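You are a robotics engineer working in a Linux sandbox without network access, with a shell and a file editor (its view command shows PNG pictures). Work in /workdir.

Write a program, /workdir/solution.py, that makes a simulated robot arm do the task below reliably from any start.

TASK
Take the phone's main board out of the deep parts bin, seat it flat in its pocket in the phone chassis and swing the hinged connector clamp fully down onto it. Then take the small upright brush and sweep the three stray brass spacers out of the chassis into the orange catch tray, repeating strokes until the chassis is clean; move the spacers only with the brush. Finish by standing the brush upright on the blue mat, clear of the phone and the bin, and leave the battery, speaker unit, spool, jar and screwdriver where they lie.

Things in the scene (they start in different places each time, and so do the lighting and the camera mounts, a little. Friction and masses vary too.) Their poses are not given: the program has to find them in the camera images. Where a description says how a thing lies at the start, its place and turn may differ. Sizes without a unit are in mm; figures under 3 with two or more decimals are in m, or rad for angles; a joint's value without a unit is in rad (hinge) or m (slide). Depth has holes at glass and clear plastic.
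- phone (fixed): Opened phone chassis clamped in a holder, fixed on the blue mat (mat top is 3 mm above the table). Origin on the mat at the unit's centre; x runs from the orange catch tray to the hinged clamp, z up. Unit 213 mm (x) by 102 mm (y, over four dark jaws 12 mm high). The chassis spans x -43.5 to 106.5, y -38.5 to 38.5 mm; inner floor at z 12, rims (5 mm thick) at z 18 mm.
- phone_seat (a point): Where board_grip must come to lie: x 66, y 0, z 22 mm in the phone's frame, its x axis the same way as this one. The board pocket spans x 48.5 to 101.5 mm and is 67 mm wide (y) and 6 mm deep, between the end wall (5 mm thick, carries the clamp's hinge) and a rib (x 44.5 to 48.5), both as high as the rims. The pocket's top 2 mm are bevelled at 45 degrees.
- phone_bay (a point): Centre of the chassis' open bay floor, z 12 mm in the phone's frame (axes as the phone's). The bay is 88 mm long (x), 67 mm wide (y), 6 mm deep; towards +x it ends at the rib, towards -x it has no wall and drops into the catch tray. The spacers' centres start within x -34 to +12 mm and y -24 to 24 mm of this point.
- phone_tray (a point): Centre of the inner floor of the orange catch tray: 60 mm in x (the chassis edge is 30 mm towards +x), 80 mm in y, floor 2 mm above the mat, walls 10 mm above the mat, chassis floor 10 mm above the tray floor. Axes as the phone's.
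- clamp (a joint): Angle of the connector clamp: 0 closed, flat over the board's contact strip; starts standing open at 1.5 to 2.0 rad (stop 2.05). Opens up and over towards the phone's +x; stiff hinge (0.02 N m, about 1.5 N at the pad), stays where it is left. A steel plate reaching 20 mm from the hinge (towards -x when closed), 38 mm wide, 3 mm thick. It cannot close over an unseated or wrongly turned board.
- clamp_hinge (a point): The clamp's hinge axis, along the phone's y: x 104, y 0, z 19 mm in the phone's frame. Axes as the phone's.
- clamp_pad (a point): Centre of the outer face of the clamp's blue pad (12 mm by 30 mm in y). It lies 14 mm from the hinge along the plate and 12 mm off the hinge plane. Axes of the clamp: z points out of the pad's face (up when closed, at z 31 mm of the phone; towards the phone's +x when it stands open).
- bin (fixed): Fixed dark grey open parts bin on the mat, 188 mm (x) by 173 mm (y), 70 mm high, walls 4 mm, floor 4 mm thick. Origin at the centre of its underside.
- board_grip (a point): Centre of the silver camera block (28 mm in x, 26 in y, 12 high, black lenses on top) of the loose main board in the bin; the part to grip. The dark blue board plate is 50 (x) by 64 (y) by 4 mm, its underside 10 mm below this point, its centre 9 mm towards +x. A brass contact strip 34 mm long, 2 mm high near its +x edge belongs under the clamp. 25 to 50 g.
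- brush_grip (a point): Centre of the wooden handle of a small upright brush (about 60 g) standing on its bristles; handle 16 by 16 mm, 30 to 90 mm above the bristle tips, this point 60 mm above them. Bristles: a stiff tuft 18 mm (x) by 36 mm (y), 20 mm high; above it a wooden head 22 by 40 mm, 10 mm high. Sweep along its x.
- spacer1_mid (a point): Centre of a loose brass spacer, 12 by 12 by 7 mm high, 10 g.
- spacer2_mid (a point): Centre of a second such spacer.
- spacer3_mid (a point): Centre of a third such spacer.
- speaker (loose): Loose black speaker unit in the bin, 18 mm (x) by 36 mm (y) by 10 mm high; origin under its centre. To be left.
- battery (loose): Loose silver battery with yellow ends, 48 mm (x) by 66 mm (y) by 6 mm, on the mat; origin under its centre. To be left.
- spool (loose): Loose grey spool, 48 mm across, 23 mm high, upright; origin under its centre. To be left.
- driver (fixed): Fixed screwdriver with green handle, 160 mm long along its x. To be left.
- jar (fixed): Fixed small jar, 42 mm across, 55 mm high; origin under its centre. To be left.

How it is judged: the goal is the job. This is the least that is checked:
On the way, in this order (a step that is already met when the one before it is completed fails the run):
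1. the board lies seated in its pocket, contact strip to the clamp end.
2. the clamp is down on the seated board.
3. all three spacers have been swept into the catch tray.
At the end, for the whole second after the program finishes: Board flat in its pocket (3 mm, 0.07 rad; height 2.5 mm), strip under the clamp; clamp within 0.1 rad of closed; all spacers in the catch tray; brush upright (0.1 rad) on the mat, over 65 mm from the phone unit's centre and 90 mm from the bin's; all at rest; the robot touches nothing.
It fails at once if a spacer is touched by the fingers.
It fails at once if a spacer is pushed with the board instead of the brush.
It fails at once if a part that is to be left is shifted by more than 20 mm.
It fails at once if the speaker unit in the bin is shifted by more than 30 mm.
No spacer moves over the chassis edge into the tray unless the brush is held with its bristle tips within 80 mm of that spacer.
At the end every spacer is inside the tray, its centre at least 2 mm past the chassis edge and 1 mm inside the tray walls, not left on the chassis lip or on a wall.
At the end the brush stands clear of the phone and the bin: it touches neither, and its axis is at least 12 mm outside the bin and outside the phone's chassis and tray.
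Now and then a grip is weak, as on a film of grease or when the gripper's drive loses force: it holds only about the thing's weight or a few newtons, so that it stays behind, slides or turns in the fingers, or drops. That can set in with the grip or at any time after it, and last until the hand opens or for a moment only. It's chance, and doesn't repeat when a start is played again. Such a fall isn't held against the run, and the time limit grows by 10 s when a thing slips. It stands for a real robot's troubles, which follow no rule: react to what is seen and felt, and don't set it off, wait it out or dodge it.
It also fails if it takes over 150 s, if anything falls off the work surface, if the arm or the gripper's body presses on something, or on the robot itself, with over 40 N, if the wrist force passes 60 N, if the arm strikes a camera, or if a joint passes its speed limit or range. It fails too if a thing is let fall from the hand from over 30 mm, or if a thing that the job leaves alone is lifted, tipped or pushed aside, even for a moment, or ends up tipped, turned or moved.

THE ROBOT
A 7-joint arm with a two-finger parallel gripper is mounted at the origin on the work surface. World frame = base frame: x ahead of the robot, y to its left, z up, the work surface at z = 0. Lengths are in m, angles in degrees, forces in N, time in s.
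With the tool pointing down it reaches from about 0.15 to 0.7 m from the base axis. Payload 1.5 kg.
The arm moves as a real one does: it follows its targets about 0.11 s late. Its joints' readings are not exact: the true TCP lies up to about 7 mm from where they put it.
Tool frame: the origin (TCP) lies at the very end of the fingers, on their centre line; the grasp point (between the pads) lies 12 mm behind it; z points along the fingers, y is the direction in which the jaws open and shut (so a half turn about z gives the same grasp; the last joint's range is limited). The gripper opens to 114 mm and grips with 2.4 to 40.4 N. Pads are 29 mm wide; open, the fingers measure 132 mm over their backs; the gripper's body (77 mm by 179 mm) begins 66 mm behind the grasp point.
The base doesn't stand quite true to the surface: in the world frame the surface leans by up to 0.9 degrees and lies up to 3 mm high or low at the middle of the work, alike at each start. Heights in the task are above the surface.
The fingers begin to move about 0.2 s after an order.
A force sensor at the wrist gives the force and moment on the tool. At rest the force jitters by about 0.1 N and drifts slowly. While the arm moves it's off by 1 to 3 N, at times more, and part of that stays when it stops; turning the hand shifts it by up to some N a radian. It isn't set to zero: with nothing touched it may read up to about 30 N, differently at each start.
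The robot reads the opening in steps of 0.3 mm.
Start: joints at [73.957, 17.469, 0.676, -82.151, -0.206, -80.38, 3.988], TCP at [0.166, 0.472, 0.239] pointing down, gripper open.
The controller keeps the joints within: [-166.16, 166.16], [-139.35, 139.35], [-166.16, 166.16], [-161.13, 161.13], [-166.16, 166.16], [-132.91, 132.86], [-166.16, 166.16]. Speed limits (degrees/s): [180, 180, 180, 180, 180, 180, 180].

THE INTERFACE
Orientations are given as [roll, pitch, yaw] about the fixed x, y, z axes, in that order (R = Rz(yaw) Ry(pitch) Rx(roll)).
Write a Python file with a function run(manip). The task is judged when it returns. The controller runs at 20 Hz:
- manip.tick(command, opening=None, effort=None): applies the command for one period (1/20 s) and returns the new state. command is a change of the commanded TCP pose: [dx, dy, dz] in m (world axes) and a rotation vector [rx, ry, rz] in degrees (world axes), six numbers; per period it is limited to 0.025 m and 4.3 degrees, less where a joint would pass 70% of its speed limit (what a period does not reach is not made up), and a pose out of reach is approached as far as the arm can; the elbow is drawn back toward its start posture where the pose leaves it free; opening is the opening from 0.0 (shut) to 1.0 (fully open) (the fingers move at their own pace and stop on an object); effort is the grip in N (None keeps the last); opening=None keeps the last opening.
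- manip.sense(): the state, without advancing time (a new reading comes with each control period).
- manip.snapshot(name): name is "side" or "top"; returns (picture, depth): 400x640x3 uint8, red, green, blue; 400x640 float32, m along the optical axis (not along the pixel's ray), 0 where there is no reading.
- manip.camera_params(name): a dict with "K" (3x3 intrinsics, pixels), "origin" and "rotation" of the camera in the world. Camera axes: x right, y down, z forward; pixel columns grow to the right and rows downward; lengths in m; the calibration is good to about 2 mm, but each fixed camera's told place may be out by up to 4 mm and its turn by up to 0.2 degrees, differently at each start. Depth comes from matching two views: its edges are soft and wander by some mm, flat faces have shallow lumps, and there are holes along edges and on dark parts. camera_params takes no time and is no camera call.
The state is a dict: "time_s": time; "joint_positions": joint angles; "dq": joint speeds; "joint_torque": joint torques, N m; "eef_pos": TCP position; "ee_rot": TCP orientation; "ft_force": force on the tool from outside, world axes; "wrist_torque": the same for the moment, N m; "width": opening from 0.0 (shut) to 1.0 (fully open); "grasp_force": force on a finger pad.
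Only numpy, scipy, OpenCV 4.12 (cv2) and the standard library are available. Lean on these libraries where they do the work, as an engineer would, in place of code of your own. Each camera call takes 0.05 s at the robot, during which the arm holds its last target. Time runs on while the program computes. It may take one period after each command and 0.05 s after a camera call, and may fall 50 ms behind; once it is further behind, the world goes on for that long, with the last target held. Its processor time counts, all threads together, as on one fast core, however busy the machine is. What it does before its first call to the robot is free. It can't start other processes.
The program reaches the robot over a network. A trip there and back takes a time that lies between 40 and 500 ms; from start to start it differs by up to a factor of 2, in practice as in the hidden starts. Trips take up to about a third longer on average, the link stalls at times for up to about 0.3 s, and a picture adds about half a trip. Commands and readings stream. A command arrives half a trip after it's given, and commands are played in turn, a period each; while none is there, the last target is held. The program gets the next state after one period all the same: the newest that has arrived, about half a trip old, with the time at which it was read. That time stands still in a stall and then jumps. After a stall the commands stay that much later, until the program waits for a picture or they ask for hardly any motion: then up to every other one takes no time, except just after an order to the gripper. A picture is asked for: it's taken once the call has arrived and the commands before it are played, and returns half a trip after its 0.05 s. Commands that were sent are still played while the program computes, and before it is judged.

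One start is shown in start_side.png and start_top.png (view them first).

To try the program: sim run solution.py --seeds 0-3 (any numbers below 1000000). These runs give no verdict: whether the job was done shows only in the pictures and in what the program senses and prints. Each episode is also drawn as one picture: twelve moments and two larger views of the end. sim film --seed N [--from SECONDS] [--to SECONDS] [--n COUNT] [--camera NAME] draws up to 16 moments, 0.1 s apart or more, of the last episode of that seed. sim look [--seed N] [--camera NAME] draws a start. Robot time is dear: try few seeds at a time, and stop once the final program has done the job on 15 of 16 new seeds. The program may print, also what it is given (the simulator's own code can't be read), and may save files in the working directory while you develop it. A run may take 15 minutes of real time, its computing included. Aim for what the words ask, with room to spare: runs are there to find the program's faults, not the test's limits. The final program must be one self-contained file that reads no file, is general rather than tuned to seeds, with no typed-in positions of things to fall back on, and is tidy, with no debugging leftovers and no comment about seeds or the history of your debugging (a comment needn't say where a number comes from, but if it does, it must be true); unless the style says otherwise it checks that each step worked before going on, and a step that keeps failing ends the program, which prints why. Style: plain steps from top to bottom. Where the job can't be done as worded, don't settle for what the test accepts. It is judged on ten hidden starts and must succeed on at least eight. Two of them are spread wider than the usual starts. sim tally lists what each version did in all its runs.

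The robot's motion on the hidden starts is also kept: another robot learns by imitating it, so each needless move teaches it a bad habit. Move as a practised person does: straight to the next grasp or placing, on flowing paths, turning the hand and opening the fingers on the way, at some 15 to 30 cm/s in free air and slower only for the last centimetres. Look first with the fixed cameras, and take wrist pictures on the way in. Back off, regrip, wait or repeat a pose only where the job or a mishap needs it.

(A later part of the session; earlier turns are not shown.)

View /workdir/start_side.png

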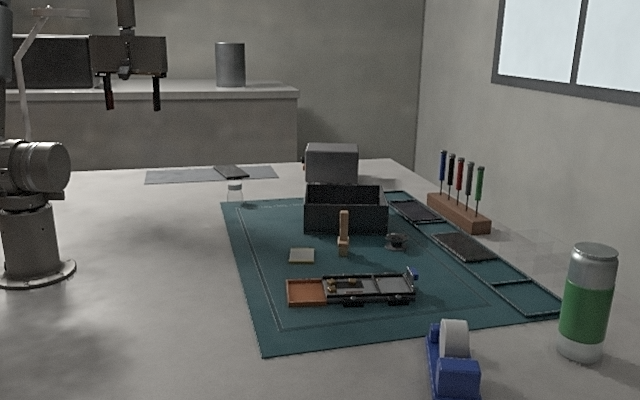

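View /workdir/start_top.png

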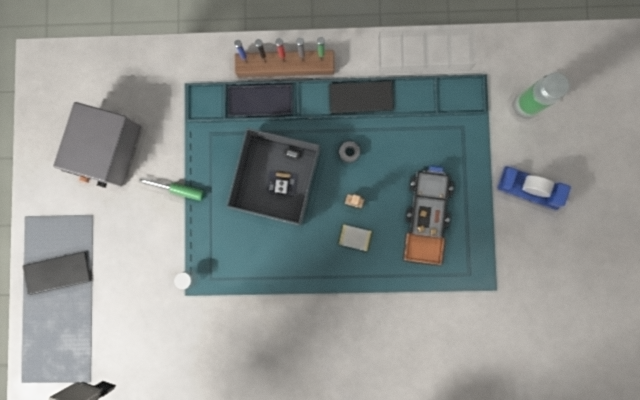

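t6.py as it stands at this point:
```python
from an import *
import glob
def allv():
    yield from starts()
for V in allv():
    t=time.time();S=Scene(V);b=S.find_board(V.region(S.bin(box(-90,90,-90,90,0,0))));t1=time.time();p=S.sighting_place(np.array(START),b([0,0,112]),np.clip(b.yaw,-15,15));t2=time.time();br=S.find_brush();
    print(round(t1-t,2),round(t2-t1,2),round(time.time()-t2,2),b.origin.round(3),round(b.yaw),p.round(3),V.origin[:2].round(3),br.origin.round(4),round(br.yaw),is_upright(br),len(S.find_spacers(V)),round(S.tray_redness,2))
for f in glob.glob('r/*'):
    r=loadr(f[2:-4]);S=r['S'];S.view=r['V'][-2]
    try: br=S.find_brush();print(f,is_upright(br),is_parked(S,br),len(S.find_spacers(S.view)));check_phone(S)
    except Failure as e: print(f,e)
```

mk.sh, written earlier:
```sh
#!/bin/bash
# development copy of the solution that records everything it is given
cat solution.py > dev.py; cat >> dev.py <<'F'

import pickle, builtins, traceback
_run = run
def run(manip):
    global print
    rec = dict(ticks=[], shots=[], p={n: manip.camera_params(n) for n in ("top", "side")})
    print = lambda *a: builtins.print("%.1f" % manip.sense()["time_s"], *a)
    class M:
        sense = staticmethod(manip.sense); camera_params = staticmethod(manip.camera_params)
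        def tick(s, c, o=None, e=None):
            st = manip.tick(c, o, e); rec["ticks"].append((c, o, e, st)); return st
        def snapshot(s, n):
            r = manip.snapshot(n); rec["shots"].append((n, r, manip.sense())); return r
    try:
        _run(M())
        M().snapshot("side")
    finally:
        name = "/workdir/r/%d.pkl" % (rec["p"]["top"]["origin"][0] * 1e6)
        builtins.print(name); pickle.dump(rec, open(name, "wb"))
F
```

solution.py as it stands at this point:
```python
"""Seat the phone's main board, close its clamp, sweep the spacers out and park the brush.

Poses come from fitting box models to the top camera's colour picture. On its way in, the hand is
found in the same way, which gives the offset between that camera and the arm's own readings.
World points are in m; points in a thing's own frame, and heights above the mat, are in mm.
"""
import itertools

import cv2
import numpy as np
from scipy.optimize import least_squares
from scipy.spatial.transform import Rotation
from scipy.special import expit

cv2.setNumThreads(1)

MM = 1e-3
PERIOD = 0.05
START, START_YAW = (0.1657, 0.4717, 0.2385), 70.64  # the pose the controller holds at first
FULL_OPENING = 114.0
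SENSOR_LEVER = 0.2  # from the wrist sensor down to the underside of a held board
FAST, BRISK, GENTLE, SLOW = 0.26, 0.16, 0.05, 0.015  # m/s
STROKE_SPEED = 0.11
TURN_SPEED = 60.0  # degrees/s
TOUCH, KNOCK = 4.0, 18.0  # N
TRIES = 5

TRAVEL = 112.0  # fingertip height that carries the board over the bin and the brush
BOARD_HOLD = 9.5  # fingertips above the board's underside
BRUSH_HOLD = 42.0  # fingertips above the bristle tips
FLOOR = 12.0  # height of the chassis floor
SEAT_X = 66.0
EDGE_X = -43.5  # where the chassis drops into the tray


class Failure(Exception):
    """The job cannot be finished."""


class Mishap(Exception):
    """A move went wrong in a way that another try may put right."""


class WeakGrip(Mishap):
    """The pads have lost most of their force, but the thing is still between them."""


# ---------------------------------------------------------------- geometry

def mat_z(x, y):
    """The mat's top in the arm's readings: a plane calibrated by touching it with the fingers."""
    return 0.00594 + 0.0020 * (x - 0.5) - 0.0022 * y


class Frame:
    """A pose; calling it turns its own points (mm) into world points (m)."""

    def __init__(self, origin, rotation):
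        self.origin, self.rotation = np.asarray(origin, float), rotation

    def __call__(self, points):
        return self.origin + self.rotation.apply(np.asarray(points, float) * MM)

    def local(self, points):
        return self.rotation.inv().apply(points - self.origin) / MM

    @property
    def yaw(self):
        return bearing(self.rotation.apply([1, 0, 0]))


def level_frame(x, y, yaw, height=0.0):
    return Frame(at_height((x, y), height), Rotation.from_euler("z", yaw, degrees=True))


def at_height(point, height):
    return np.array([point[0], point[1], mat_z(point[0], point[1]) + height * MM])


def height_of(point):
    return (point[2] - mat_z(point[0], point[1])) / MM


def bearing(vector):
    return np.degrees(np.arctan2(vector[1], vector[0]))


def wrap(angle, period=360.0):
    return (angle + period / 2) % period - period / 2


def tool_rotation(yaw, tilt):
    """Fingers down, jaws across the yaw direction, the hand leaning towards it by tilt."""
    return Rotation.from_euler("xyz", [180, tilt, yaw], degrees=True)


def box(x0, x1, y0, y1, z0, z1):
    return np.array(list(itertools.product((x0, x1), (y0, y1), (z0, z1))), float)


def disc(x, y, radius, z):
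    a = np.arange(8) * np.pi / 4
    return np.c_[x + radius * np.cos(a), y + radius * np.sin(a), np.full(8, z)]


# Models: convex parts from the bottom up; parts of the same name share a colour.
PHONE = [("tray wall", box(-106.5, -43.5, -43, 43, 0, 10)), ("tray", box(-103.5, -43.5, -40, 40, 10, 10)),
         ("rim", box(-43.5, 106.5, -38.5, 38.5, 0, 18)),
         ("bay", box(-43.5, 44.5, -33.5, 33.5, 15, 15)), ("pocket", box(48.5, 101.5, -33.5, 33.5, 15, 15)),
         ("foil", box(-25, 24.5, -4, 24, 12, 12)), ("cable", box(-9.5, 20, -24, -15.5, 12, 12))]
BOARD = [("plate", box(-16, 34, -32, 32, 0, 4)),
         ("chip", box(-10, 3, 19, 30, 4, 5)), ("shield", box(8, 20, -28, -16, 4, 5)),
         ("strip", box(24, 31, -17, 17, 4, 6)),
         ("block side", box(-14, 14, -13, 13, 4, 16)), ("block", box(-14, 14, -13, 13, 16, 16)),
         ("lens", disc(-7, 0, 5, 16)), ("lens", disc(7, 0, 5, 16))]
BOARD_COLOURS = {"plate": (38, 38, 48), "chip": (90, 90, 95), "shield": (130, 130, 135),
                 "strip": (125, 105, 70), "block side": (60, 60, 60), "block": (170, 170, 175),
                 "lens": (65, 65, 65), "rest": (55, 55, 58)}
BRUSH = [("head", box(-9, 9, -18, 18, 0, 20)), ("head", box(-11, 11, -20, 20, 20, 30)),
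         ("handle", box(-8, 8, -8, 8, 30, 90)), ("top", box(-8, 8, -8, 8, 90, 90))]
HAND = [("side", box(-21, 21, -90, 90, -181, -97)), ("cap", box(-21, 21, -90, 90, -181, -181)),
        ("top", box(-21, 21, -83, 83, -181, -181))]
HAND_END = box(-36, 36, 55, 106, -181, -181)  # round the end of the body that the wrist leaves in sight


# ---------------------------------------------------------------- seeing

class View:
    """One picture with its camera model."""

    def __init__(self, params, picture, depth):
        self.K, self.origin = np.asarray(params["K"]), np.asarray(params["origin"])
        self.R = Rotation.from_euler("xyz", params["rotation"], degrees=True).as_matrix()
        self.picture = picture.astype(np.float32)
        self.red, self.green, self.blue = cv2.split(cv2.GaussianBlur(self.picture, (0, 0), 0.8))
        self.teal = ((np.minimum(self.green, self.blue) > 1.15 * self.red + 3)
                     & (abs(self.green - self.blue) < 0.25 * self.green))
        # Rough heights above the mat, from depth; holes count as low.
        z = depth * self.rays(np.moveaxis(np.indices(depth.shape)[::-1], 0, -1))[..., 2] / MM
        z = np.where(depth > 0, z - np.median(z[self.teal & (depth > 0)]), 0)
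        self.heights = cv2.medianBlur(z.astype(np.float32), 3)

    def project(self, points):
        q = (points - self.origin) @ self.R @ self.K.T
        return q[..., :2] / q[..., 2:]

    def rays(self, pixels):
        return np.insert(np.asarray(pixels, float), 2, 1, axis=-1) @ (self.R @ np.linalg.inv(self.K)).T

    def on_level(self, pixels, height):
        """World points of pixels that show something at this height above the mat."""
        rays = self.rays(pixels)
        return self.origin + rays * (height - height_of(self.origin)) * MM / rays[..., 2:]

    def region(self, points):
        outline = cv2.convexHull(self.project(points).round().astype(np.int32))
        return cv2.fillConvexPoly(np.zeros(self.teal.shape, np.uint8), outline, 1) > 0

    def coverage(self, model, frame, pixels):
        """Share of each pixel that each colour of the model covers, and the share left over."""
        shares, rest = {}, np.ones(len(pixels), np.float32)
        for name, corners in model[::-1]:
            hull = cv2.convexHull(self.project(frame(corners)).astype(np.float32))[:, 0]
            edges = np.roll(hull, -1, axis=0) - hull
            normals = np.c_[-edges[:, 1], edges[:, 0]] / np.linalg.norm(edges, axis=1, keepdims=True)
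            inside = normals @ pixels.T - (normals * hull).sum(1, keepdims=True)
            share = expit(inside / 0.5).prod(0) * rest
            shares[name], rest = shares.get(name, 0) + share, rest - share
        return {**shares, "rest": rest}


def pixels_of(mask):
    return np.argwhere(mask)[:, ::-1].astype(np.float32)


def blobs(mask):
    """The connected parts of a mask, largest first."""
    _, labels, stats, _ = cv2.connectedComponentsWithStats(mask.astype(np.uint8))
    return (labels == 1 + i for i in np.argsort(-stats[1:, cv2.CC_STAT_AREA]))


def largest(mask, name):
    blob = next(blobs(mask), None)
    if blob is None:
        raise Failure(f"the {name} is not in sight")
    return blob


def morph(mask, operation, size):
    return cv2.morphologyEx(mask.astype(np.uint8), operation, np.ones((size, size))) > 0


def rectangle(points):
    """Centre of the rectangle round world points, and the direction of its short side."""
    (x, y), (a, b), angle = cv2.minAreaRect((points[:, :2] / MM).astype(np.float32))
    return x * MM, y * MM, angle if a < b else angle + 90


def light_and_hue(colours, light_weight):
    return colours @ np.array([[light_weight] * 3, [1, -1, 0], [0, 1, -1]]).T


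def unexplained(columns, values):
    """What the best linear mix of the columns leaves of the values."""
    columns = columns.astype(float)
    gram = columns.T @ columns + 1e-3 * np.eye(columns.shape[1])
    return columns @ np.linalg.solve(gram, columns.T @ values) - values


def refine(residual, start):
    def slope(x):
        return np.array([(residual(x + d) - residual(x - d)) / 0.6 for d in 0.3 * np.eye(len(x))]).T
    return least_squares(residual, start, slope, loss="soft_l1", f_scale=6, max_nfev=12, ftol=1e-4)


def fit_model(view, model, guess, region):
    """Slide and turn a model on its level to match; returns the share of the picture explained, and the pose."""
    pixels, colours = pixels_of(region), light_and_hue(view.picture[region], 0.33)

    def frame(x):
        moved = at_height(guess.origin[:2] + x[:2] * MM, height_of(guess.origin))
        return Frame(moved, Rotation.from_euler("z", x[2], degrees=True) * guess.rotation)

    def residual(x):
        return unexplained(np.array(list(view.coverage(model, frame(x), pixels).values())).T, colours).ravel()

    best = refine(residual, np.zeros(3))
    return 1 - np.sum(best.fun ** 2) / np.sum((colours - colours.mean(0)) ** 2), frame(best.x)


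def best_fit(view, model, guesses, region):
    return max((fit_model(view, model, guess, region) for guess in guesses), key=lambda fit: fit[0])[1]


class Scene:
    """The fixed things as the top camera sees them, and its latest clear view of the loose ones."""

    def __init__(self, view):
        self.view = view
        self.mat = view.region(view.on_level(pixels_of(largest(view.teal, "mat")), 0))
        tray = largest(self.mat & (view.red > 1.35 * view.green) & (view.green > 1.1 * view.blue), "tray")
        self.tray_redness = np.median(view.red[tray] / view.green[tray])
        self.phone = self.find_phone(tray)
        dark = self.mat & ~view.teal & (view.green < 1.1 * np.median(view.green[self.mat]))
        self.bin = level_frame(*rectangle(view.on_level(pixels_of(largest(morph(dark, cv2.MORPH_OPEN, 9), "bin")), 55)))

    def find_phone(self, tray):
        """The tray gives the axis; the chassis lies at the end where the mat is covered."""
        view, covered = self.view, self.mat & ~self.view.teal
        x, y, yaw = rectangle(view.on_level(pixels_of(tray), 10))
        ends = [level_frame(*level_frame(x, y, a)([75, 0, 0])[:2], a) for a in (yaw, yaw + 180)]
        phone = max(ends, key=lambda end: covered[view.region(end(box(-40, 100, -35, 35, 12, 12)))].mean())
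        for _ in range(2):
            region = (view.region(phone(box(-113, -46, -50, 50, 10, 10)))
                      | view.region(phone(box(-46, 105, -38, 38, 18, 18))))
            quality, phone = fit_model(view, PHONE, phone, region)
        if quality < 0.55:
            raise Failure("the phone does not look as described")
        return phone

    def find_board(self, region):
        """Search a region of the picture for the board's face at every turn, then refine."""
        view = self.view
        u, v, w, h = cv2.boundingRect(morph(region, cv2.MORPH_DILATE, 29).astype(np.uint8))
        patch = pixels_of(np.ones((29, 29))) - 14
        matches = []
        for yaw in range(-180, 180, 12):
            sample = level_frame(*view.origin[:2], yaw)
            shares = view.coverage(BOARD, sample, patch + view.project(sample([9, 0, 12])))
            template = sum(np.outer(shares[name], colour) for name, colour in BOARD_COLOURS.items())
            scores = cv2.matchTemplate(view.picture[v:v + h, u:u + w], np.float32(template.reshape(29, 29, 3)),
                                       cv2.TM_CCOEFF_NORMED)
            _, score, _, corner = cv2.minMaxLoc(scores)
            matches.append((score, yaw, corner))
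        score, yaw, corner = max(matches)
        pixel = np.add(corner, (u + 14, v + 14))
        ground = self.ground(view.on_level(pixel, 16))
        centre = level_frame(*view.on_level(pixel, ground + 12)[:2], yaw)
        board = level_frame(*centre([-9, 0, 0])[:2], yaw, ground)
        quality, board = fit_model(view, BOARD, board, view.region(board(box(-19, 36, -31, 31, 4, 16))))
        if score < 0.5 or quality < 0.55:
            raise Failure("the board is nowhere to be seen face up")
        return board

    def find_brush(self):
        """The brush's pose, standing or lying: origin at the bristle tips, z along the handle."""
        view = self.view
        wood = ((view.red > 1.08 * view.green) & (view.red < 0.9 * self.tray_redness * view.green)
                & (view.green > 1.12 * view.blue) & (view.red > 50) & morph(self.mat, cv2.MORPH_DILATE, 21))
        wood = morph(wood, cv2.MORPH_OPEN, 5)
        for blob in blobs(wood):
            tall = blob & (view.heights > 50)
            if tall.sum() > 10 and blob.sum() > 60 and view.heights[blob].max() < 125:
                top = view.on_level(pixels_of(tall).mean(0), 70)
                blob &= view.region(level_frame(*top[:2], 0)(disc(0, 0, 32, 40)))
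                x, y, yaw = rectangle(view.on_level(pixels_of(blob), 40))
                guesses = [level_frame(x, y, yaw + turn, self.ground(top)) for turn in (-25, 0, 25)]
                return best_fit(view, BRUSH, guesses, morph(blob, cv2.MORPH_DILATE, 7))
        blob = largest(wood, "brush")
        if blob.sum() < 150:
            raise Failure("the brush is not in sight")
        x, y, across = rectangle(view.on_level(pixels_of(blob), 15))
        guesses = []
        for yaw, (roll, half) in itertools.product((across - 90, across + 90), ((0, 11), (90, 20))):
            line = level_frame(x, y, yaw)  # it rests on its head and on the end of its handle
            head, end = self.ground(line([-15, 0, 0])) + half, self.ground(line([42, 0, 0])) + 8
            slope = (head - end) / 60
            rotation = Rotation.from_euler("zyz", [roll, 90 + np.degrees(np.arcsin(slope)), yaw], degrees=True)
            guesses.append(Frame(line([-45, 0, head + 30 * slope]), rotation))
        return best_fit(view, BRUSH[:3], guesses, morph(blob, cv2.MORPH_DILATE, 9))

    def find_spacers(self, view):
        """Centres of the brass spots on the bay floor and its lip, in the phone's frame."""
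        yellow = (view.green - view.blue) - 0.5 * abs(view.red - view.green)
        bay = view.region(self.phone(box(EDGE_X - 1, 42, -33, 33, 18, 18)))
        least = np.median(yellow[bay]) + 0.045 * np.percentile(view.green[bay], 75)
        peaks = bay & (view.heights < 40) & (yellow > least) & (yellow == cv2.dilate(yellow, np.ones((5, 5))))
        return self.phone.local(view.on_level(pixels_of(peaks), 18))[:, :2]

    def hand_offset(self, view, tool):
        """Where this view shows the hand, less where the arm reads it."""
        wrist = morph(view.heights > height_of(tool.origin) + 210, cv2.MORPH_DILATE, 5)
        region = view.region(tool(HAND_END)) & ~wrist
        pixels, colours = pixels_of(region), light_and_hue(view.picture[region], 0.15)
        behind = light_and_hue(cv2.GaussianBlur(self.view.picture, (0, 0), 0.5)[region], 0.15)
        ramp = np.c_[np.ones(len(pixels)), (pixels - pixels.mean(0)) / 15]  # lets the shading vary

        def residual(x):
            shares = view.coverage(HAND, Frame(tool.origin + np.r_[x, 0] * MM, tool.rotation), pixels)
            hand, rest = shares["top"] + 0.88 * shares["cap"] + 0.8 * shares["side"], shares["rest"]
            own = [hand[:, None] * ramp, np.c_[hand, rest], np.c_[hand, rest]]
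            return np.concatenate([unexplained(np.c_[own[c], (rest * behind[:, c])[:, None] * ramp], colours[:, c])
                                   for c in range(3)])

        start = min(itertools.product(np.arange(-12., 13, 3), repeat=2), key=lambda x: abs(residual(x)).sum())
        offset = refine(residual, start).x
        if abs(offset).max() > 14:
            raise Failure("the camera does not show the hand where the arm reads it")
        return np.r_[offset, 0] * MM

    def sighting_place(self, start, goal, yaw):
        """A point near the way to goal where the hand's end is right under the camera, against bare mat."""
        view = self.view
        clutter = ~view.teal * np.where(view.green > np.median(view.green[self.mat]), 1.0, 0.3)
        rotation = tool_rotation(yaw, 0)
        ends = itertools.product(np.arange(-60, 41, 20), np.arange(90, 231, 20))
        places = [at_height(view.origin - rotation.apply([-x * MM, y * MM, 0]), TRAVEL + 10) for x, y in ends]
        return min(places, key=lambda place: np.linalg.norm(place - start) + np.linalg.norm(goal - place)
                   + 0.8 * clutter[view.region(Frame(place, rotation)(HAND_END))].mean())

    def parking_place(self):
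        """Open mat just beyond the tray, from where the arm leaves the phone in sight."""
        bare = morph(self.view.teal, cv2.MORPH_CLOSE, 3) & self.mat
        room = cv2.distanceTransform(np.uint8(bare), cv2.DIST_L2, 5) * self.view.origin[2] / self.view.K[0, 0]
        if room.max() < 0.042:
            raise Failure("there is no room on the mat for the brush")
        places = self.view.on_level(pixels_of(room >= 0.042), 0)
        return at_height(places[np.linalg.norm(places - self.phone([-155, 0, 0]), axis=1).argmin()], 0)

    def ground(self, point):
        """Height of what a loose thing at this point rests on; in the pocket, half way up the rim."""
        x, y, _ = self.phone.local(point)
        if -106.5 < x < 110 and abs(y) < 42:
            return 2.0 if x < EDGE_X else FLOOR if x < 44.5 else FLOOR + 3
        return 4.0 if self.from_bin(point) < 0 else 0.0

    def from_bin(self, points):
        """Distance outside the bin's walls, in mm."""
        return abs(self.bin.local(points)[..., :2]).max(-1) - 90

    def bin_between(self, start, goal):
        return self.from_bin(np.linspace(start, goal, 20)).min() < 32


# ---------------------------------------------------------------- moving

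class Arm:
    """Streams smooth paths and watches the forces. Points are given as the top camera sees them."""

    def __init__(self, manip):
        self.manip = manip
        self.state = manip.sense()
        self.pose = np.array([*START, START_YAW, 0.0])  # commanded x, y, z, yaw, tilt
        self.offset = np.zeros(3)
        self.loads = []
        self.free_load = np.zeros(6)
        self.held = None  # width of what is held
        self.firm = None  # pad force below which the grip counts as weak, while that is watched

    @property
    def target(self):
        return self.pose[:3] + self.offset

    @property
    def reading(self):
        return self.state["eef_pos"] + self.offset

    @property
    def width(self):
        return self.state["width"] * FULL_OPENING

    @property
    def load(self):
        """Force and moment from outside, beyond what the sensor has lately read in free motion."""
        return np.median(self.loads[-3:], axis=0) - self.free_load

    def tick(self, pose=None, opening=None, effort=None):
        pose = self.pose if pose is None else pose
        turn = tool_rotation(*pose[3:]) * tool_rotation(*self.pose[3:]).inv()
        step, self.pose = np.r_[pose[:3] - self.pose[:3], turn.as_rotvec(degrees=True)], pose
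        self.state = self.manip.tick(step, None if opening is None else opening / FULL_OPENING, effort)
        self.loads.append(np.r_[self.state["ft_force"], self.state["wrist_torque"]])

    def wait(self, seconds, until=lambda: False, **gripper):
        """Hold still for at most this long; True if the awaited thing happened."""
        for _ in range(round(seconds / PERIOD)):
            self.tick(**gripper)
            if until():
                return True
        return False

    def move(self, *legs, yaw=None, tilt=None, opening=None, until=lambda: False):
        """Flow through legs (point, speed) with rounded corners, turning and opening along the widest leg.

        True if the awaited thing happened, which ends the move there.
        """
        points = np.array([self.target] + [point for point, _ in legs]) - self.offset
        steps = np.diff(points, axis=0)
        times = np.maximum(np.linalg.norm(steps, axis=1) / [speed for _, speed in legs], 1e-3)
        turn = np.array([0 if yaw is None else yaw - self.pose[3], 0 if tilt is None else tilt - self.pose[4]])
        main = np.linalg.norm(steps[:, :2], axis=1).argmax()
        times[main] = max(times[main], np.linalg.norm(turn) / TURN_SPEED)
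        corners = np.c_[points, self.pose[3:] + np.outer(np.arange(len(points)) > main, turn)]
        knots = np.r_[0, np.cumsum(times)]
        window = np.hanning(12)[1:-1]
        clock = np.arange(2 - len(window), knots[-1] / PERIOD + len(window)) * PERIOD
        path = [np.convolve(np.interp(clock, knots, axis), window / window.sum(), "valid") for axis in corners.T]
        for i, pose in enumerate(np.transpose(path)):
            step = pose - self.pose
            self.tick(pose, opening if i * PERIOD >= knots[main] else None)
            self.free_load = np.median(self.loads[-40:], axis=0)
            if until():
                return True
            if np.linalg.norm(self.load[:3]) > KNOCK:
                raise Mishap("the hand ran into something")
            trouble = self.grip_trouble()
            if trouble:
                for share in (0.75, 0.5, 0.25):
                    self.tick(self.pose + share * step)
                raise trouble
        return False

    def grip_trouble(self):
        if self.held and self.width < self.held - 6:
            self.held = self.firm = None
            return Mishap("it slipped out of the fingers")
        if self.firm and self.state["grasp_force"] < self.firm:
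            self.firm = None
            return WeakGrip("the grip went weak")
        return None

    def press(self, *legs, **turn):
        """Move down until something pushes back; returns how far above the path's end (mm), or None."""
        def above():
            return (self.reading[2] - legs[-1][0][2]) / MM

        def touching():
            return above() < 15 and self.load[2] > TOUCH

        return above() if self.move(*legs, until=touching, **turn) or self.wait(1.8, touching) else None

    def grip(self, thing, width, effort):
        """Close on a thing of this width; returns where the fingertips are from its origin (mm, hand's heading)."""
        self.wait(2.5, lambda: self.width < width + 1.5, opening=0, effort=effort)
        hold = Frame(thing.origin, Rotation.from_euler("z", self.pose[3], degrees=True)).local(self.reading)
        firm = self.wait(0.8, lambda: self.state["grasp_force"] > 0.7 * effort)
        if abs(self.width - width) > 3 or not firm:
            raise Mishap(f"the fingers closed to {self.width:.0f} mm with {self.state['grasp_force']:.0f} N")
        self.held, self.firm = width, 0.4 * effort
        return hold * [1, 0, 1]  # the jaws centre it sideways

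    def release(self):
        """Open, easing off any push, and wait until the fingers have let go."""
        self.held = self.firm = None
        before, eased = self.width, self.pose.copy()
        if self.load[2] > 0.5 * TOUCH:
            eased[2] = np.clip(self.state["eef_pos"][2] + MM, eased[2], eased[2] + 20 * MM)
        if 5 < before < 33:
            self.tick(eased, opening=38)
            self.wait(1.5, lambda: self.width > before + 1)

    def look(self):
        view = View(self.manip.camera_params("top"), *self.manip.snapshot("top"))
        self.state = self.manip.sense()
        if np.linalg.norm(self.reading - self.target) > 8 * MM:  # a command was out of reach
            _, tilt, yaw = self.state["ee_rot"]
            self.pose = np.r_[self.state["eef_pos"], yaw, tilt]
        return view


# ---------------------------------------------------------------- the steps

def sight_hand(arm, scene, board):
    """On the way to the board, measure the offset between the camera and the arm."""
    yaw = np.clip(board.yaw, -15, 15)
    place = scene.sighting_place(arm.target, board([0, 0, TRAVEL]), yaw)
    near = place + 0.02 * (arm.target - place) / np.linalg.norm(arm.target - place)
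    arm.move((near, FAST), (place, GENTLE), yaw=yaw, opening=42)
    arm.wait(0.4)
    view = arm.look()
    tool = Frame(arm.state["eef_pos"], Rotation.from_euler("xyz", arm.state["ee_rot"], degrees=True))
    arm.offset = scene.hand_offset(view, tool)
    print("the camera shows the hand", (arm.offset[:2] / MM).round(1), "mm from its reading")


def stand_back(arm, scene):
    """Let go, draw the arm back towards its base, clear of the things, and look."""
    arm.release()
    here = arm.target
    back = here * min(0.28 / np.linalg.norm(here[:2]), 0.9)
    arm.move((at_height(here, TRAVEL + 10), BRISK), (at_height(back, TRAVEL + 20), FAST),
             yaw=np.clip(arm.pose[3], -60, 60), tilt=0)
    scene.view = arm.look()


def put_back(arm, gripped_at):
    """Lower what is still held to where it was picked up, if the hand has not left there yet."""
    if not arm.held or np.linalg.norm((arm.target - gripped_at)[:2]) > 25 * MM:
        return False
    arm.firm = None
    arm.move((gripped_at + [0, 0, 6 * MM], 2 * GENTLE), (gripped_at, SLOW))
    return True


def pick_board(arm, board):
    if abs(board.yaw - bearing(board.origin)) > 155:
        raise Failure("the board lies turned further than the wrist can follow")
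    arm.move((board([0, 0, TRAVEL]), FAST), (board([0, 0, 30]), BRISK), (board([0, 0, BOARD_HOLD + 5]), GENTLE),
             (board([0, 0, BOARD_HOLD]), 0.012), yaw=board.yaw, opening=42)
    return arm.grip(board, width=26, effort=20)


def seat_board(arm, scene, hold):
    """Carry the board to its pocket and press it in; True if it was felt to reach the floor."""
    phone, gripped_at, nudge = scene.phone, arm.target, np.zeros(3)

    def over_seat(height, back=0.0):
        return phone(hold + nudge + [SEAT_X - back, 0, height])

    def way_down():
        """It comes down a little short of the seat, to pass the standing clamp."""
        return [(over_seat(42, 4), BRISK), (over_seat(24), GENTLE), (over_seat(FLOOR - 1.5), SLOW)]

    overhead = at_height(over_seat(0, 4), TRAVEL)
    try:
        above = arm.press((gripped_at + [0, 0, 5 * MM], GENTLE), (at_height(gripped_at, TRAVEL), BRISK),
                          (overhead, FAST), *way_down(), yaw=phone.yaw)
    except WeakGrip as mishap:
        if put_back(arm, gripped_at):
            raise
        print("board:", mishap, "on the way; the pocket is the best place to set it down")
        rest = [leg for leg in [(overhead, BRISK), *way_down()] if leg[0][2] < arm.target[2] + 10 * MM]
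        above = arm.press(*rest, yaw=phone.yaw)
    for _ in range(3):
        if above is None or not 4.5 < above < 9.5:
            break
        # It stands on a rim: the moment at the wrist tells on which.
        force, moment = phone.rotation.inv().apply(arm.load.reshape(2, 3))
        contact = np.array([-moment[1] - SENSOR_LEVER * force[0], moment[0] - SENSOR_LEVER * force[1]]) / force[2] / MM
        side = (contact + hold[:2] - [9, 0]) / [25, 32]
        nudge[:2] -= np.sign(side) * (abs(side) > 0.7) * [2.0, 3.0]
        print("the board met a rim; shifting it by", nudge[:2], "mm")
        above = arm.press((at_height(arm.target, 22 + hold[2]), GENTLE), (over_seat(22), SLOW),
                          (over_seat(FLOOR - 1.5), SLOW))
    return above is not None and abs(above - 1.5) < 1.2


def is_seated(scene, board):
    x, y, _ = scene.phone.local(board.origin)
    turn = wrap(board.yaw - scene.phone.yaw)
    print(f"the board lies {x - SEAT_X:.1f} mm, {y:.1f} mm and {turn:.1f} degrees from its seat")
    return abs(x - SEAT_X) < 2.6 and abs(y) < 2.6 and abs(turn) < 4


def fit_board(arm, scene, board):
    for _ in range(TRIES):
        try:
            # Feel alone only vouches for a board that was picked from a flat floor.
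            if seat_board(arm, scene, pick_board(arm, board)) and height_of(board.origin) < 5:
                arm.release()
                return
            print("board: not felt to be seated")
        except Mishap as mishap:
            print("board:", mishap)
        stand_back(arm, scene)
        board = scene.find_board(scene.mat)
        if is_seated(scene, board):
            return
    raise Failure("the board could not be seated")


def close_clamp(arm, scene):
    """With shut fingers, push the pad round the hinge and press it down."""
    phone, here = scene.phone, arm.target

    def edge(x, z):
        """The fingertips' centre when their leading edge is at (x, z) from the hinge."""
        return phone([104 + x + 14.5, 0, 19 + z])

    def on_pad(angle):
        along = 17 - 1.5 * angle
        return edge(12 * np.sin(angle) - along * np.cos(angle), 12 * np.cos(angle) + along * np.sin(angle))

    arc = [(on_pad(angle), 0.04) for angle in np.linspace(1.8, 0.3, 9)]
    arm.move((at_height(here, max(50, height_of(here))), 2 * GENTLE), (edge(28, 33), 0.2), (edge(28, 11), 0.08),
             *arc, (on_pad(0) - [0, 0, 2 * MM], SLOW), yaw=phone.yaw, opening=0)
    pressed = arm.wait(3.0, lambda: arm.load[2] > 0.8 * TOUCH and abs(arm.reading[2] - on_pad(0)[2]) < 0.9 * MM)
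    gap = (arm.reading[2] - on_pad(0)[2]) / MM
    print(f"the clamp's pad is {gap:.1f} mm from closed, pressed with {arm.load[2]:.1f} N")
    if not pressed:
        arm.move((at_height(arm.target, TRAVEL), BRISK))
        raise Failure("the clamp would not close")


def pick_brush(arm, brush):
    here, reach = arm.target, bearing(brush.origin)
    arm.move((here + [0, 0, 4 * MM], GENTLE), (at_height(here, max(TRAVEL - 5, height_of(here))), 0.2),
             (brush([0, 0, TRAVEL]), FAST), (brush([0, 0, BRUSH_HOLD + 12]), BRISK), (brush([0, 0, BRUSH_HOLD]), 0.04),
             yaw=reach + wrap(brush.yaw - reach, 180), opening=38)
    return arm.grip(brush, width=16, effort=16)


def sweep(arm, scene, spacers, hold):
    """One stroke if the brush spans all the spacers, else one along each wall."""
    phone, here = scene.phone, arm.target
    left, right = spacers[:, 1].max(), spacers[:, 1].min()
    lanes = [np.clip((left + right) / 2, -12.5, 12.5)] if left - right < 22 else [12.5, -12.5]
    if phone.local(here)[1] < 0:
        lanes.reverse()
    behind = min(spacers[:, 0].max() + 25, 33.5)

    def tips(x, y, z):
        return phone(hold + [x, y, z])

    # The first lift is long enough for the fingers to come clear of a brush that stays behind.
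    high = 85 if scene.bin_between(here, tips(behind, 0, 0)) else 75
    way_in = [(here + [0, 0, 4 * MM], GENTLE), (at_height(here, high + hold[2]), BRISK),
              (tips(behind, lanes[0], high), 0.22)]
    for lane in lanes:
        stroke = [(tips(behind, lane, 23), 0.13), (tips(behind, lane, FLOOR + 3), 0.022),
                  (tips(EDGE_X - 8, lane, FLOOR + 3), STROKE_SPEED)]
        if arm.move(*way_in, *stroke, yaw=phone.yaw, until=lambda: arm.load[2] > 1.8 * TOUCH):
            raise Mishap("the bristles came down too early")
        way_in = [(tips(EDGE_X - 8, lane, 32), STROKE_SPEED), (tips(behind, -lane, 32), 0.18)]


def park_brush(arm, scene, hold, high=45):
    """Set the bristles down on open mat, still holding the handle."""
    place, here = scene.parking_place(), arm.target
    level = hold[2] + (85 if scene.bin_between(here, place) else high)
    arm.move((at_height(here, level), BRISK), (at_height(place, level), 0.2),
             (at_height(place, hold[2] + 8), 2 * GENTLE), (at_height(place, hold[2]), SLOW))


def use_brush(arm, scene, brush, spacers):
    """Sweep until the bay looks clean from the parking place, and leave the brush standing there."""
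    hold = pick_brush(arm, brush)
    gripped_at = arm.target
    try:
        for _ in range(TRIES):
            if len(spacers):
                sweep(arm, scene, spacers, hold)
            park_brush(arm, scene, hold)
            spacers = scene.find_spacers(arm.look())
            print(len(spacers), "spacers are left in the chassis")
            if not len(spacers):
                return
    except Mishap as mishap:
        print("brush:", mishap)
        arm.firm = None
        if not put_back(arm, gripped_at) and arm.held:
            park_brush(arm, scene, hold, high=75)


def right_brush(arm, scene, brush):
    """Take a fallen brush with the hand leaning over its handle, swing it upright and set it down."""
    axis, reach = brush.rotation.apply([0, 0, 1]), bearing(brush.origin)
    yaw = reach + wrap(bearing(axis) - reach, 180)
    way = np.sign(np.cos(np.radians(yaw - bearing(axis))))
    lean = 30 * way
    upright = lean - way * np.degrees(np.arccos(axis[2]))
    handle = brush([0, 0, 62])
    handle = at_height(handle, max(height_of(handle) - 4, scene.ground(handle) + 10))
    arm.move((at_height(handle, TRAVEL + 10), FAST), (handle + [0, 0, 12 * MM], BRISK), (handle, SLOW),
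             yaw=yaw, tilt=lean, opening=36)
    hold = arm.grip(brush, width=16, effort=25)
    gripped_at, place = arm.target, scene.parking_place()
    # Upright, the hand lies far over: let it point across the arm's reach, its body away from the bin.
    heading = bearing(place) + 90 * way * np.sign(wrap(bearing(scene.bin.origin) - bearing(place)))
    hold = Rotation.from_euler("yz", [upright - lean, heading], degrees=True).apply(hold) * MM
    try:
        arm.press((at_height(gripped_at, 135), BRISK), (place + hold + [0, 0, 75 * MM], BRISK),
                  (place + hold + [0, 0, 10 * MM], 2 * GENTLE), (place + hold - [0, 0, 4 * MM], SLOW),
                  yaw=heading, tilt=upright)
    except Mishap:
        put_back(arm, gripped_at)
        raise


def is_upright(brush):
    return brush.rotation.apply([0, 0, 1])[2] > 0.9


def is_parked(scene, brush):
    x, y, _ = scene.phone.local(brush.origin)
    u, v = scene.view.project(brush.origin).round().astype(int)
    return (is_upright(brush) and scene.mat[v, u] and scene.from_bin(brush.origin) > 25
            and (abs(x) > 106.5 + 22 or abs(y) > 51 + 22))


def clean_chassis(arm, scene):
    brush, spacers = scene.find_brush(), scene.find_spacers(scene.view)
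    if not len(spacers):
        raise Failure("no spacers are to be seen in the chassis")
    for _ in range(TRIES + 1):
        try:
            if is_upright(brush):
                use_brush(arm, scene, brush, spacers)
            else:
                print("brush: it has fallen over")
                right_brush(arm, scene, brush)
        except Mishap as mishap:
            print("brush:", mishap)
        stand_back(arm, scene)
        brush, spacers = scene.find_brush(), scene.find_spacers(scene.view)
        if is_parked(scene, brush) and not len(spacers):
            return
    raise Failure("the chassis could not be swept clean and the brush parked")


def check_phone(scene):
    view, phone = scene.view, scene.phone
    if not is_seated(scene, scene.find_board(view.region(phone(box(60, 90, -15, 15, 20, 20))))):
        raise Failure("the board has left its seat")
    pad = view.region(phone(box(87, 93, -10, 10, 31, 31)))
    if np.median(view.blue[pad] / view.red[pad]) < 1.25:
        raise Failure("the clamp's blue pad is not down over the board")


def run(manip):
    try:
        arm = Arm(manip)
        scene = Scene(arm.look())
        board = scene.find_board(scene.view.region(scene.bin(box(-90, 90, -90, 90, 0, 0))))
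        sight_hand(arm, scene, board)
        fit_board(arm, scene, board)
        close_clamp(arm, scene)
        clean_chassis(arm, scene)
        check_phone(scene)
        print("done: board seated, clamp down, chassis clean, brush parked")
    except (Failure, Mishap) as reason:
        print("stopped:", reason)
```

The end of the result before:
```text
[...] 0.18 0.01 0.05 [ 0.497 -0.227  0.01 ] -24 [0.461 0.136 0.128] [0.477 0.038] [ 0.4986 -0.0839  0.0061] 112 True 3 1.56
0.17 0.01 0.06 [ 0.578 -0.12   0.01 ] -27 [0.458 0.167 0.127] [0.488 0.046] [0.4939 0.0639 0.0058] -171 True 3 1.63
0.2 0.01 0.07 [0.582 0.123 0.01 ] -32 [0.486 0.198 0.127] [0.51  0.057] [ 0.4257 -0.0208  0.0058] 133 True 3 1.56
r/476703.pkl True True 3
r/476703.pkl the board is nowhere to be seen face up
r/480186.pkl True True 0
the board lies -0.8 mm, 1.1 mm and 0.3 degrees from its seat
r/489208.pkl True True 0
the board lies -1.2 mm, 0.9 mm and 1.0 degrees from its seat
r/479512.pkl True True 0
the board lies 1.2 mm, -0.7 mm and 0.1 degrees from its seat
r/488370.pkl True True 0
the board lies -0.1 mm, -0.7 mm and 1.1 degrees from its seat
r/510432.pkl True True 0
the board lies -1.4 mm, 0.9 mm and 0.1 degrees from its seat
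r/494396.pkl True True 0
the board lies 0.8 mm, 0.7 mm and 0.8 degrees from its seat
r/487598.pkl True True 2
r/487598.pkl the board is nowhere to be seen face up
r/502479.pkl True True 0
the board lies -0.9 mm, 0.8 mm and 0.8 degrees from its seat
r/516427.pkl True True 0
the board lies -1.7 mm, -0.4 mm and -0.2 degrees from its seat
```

```bash
cd /workdir; cat > ed.py <<'E'
class Ed:
    def __enter__(s): s.s=open('/workdir/solution.py').read(); return s.rep
    def rep(s,a,b):
        assert s.s.count(a)==1,(a,s.s.count(a)); s.s=s.s.replace(a,b)
    def __exit__(s,t,*a):
        if t is None: open('/workdir/solution.py','w').write(s.s)
E
python3 - <<'E'
from ed import *
with Ed() as rep:
    rep('''        ends = itertools.product(np.arange(-60, 41, 20), np.arange(90, 231, 20))
        places = [at_height(view.origin - rotation.apply([-x * MM, y * MM, 0]), TRAVEL + 10) for x, y in ends]
''','''        # With the camera over the body, the glossy end face stays hidden and the top's edge is sharp.
        camera_over = itertools.product(range(-45, 46, 15), range(-30, 91, 15), [0])
        places = [at_height(view.origin - rotation.apply(point) * MM, TRAVEL + 10) for point in camera_over]
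''')
    rep("where the hand's end is right under the camera, against bare mat","where the hand is under the camera, its end against bare mat")
    rep('''    def way_down():
        """It comes down a little short of the seat, to pass the standing clamp."""
        return [(over_seat(42, 4), BRISK), (over_seat(24), GENTLE), (over_seat(FLOOR - 1.5), SLOW)]

    overhead = at_height(over_seat(0, 4), TRAVEL)
    try:
        above = arm.press((gripped_at + [0, 0, 5 * MM], GENTLE), (at_height(gripped_at, TRAVEL), BRISK),
                          (overhead, FAST), *way_down(), yaw=phone.yaw)
''','''    def way_on():
        """Up, across and down; it comes down a little short of the seat, to pass the standing clamp."""
        here = arm.target
        down = [(over_seat(42, 4), BRISK), (over_seat(24), GENTLE), (over_seat(FLOOR - 1.5), SLOW)]
        if np.linalg.norm((here - over_seat(0))[:2]) < 25 * MM and height_of(here) > 22 + hold[2]:
            return [leg for leg in down if leg[0][2] < here[2]]
        lift = TRAVEL if scene.ground(here) < FLOOR else 42 + hold[2]
        return [(here + [0, 0, 5 * MM], GENTLE), (at_height(here, lift), BRISK),
                (at_height(over_seat(0, 4), lift), FAST), *down]

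    try:
        above = arm.press(*way_on(), yaw=phone.yaw)
''')
    rep('''        rest = [leg for leg in [(overhead, BRISK), *way_down()] if leg[0][2] < arm.target[2] + 10 * MM]
        above = arm.press(*rest, yaw=phone.yaw)
''','''        above = arm.press(*way_on(), yaw=phone.yaw)
''')
    rep('''        if np.linalg.norm((here - over_seat(0))[:2]) < 25 * MM and height_of(here) > 22 + hold[2]:
            return [leg for leg in down if leg[0][2] < here[2]]
''','''        if np.linalg.norm((here - over_seat(0))[:2]) < 25 * MM and here is not gripped_at:
            return [leg for leg in down[:2] if leg[0][2] < here[2]] + down[2:]
''')
    rep('''    def way_on():
        """Up, across and down; it comes down a little short of the seat, to pass the standing clamp."""
        here = arm.target
''','''    def way_from(here):
        """Up, across and down; it comes down a little short of the seat, to pass the standing clamp."""
''')
    rep('''    try:
        above = arm.press(*way_on(), yaw''','''    try:
        above = arm.press(*way_from(gripped_at), yaw''')
    rep("arm.press(*way_on(), yaw","arm.press(*way_from(arm.target), yaw")
    rep('''        if arm.move(*way_in, *stroke, yaw=phone.yaw, until=lambda: arm.load[2] > 1.8 * TOUCH):''','''        if arm.move(*way_in, *stroke, yaw=phone.yaw, until=pressing):''')
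    rep('''    # The first lift is long''','''    def pressing():
        return arm.load[2] > 1.8 * TOUCH and scene.ground(arm.reading) >= FLOOR

    # The first lift is long''')
E
python3 t6.py | head -10; ./mk.sh; sim run dev.py --seeds 5,7,9,10,11,12 | grep -v 'drawn\|printed'
```

```text
0.18 0.01 0.06 [0.47  0.171 0.01 ] -43 [0.525 0.124 0.128] [0.516 0.033] [0.6011 0.0206 0.0061] -18 True 3 1.5
0.2 0.01 0.07 [0.621 0.193 0.01 ] 37 [0.515 0.136 0.128] [0.494 0.037] [ 0.6321 -0.0156  0.0062] 134 True 3 1.56
0.18 0.01 0.05 [ 0.58  -0.211  0.011] -21 [0.457 0.022 0.128] [0.48  0.047] [0.5614 0.0152 0.006 ] -167 True 3 1.6
0.19 0.01 0.06 [0.615 0.173 0.01 ] -11 [0.55  0.145 0.128] [0.489 0.065] [0.4774 0.0622 0.0058] 28 True 3 1.59
0.22 0.01 0.06 [ 0.449 -0.109  0.01 ] -7 [0.465 0.113 0.128] [0.502 0.048] [0.573 0.028 0.006] 27 True 3 1.6
0.19 0.01 0.06 [0.494 0.166 0.01 ] -6 [0.444 0.114 0.128] [0.48  0.034] [0.603  0.0016 0.0061] 37 True 3 1.66
0.23 0.01 0.05 [ 0.559 -0.235  0.011] -15 [0.466 0.034 0.128] [0.488 0.059] [0.49   0.0501 0.0058] -174 True 3 1.65
0.18 0.01 0.05 [ 0.497 -0.227  0.01 ] -24 [0.458 0.028 0.128] [0.477 0.038] [ 0.4986 -0.0839  0.0061] 112 True 3 1.56
0.16 0.01 0.06 [ 0.578 -0.12   0.01 ] -27 [0.465 0.021 0.128] [0.488 0.046] [0.4939 0.0639 0.0058] -171 True 3 1.63
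0.2 0.01 0.06 [0.582 0.123 0.01 ] -32 [0.49  0.155 0.128] [0.51  0.057] [ 0.4257 -0.0208  0.0058] 133 True 3 1.56
seed 5: ran (70.11 s, 1.64 s of it while the program computed)
  peaks (forces smoothed over 0.04 s; joint_speed as a share of its limit): {'wrist_N': 11.69, 'joint_speed': 0.28}
    5.1 the camera shows the hand [0.1 3.2] mm from its reading
    10.2 board: the grip went weak
    14.6 the board lies -14.7 mm, -413.4 mm and -8.8 degrees from its seat
    19.9 board: the grip went weak
    24.3 the board lies -13.7 mm, -412.8 mm and -8.3 degrees from its seat
    32.8 the board met a rim; shifting it by [0. 3.] mm
    32.9 the board met a rim; shifting it by [0. 6.] mm
    32.9 the board met a rim; shifting it by [0. 9.] mm
    33.0 board: not felt to be seated
    37.5 the board lies 2.0 mm, -0.9 mm and 0.5 degrees from its seat
    42.5 the clamp's pad is 0.2 mm from closed, pressed with 3.6 N
    48.9 brush: the bristles came down too early
    64.4 0 spacers are left in the chassis
    67.7 the board lies 1.8 mm, -0.9 mm and 1.3 degrees from its seat
    67.7 done: board seated, clamp down, chassis clean, brush parked
    /workdir/r/488370.pkl
seed 7: ran (28.43 s, 0.63 s of it while the program computed)
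  peaks (forces smoothed over 0.04 s; joint_speed as a share of its limit): {'wrist_N': 13.8, 'joint_speed': 0.3}
    4.7 the camera shows the hand [-0.   0.6] mm from its reading
    12.9 the board met a rim; shifting it by [2. 3.] mm
    13.0 the board met a rim; shifting it by [2. 6.] mm
    13.0 the board met a rim; shifting it by [2. 9.] mm
    13.1 board: not felt to be seated
    17.6 the board lies -0.1 mm, -1.3 mm and -1.4 degrees from its seat
    25.3 the clamp's pad is 4.7 mm from closed, pressed with 7.5 N
    26.3 stopped: the clamp would not close
    /workdir/r/476703.pkl
seed 9: ran (43.23 s, 0.54 s of it while the program computed)
  peaks (forces smoothed over 0.04 s; joint_speed as a share of its limit): {'wrist_N': 11.6, 'joint_speed': 0.23}
    4.5 the camera shows the hand [6. 4.] mm from its reading
    16.1 the clamp's pad is 0.3 mm from closed, pressed with 4.0 N
    22.0 brush: the bristles came down too early
    38.2 0 spacers are left in the chassis
    41.3 the board lies 0.2 mm, -0.9 mm and 0.7 degrees from its seat
    41.3 done: board seated, clamp down, chassis clean, brush parked
    /workdir/r/487598.pkl
seed 10: ran (64.87 s, 2.18 s of it while the program computed)
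  peaks (forces smoothed over 0.04 s; joint_speed as a share of its limit): {'wrist_N': 14.67, 'joint_speed': 0.36}
    5.0 the camera shows the hand [0.4 1.2] mm from its reading
    14.2 board: not felt to be seated
    19.0 the board lies -0.9 mm, 3.3 mm and 0.2 degrees from its seat
    25.5 board: not felt to be seated
    30.1 the board lies 0.3 mm, 3.1 mm and 0.3 degrees from its seat
    36.7 board: not felt to be seated
    41.3 the board lies -0.4 mm, 3.2 mm and 0.2 degrees from its seat
    47.6 board: it slipped out of the fingers
    51.4 the board lies -0.1 mm, 3.2 mm and -0.1 degrees from its seat
    57.9 board: not felt to be seated
    62.4 the board lies -0.3 mm, 3.1 mm and 0.5 degrees from its seat
    62.4 stopped: the board could not be seated
    /workdir/r/515193.pkl
seed 11: ran (41.41 s, 0.92 s of it while the program computed)
  peaks (forces smoothed over 0.04 s; joint_speed as a share of its limit): {'wrist_N': 10.6, 'joint_speed': 0.4}
    4.5 the camera shows the hand [-4.   1.3] mm from its reading
    8.4 board: the grip went weak
    12.0 the board lies -217.5 mm, 409.7 mm and 8.9 degrees from its seat
    24.4 the clamp's pad is 0.5 mm from closed, pressed with 3.2 N
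    36.2 0 spacers are left in the chassis
    39.3 the board lies 0.4 mm, 3.7 mm and -0.9 degrees from its seat
    39.3 stopped: the board has left its seat
    /workdir/r/486590.pkl
seed 12: ran (45.54 s, 0.56 s of it while the program computed)
  peaks (forces smoothed over 0.04 s; joint_speed as a share of its limit): {'wrist_N': 11.96, 'joint_speed': 0.4}
    4.8 the camera shows the hand [1.5 3.4] mm from its reading
    17.8 the clamp's pad is 0.3 mm from closed, pressed with 4.4 N
    24.2 brush: the bristles came down too early
    39.5 0 spacers are left in the chassis
    43.1 the board lies 1.0 mm, -1.0 mm and 0.6 degrees from its seat
    43.1 done: board seated, clamp down, chassis clean, brush parked
    /workdir/r/499069.pkl
6 run
```

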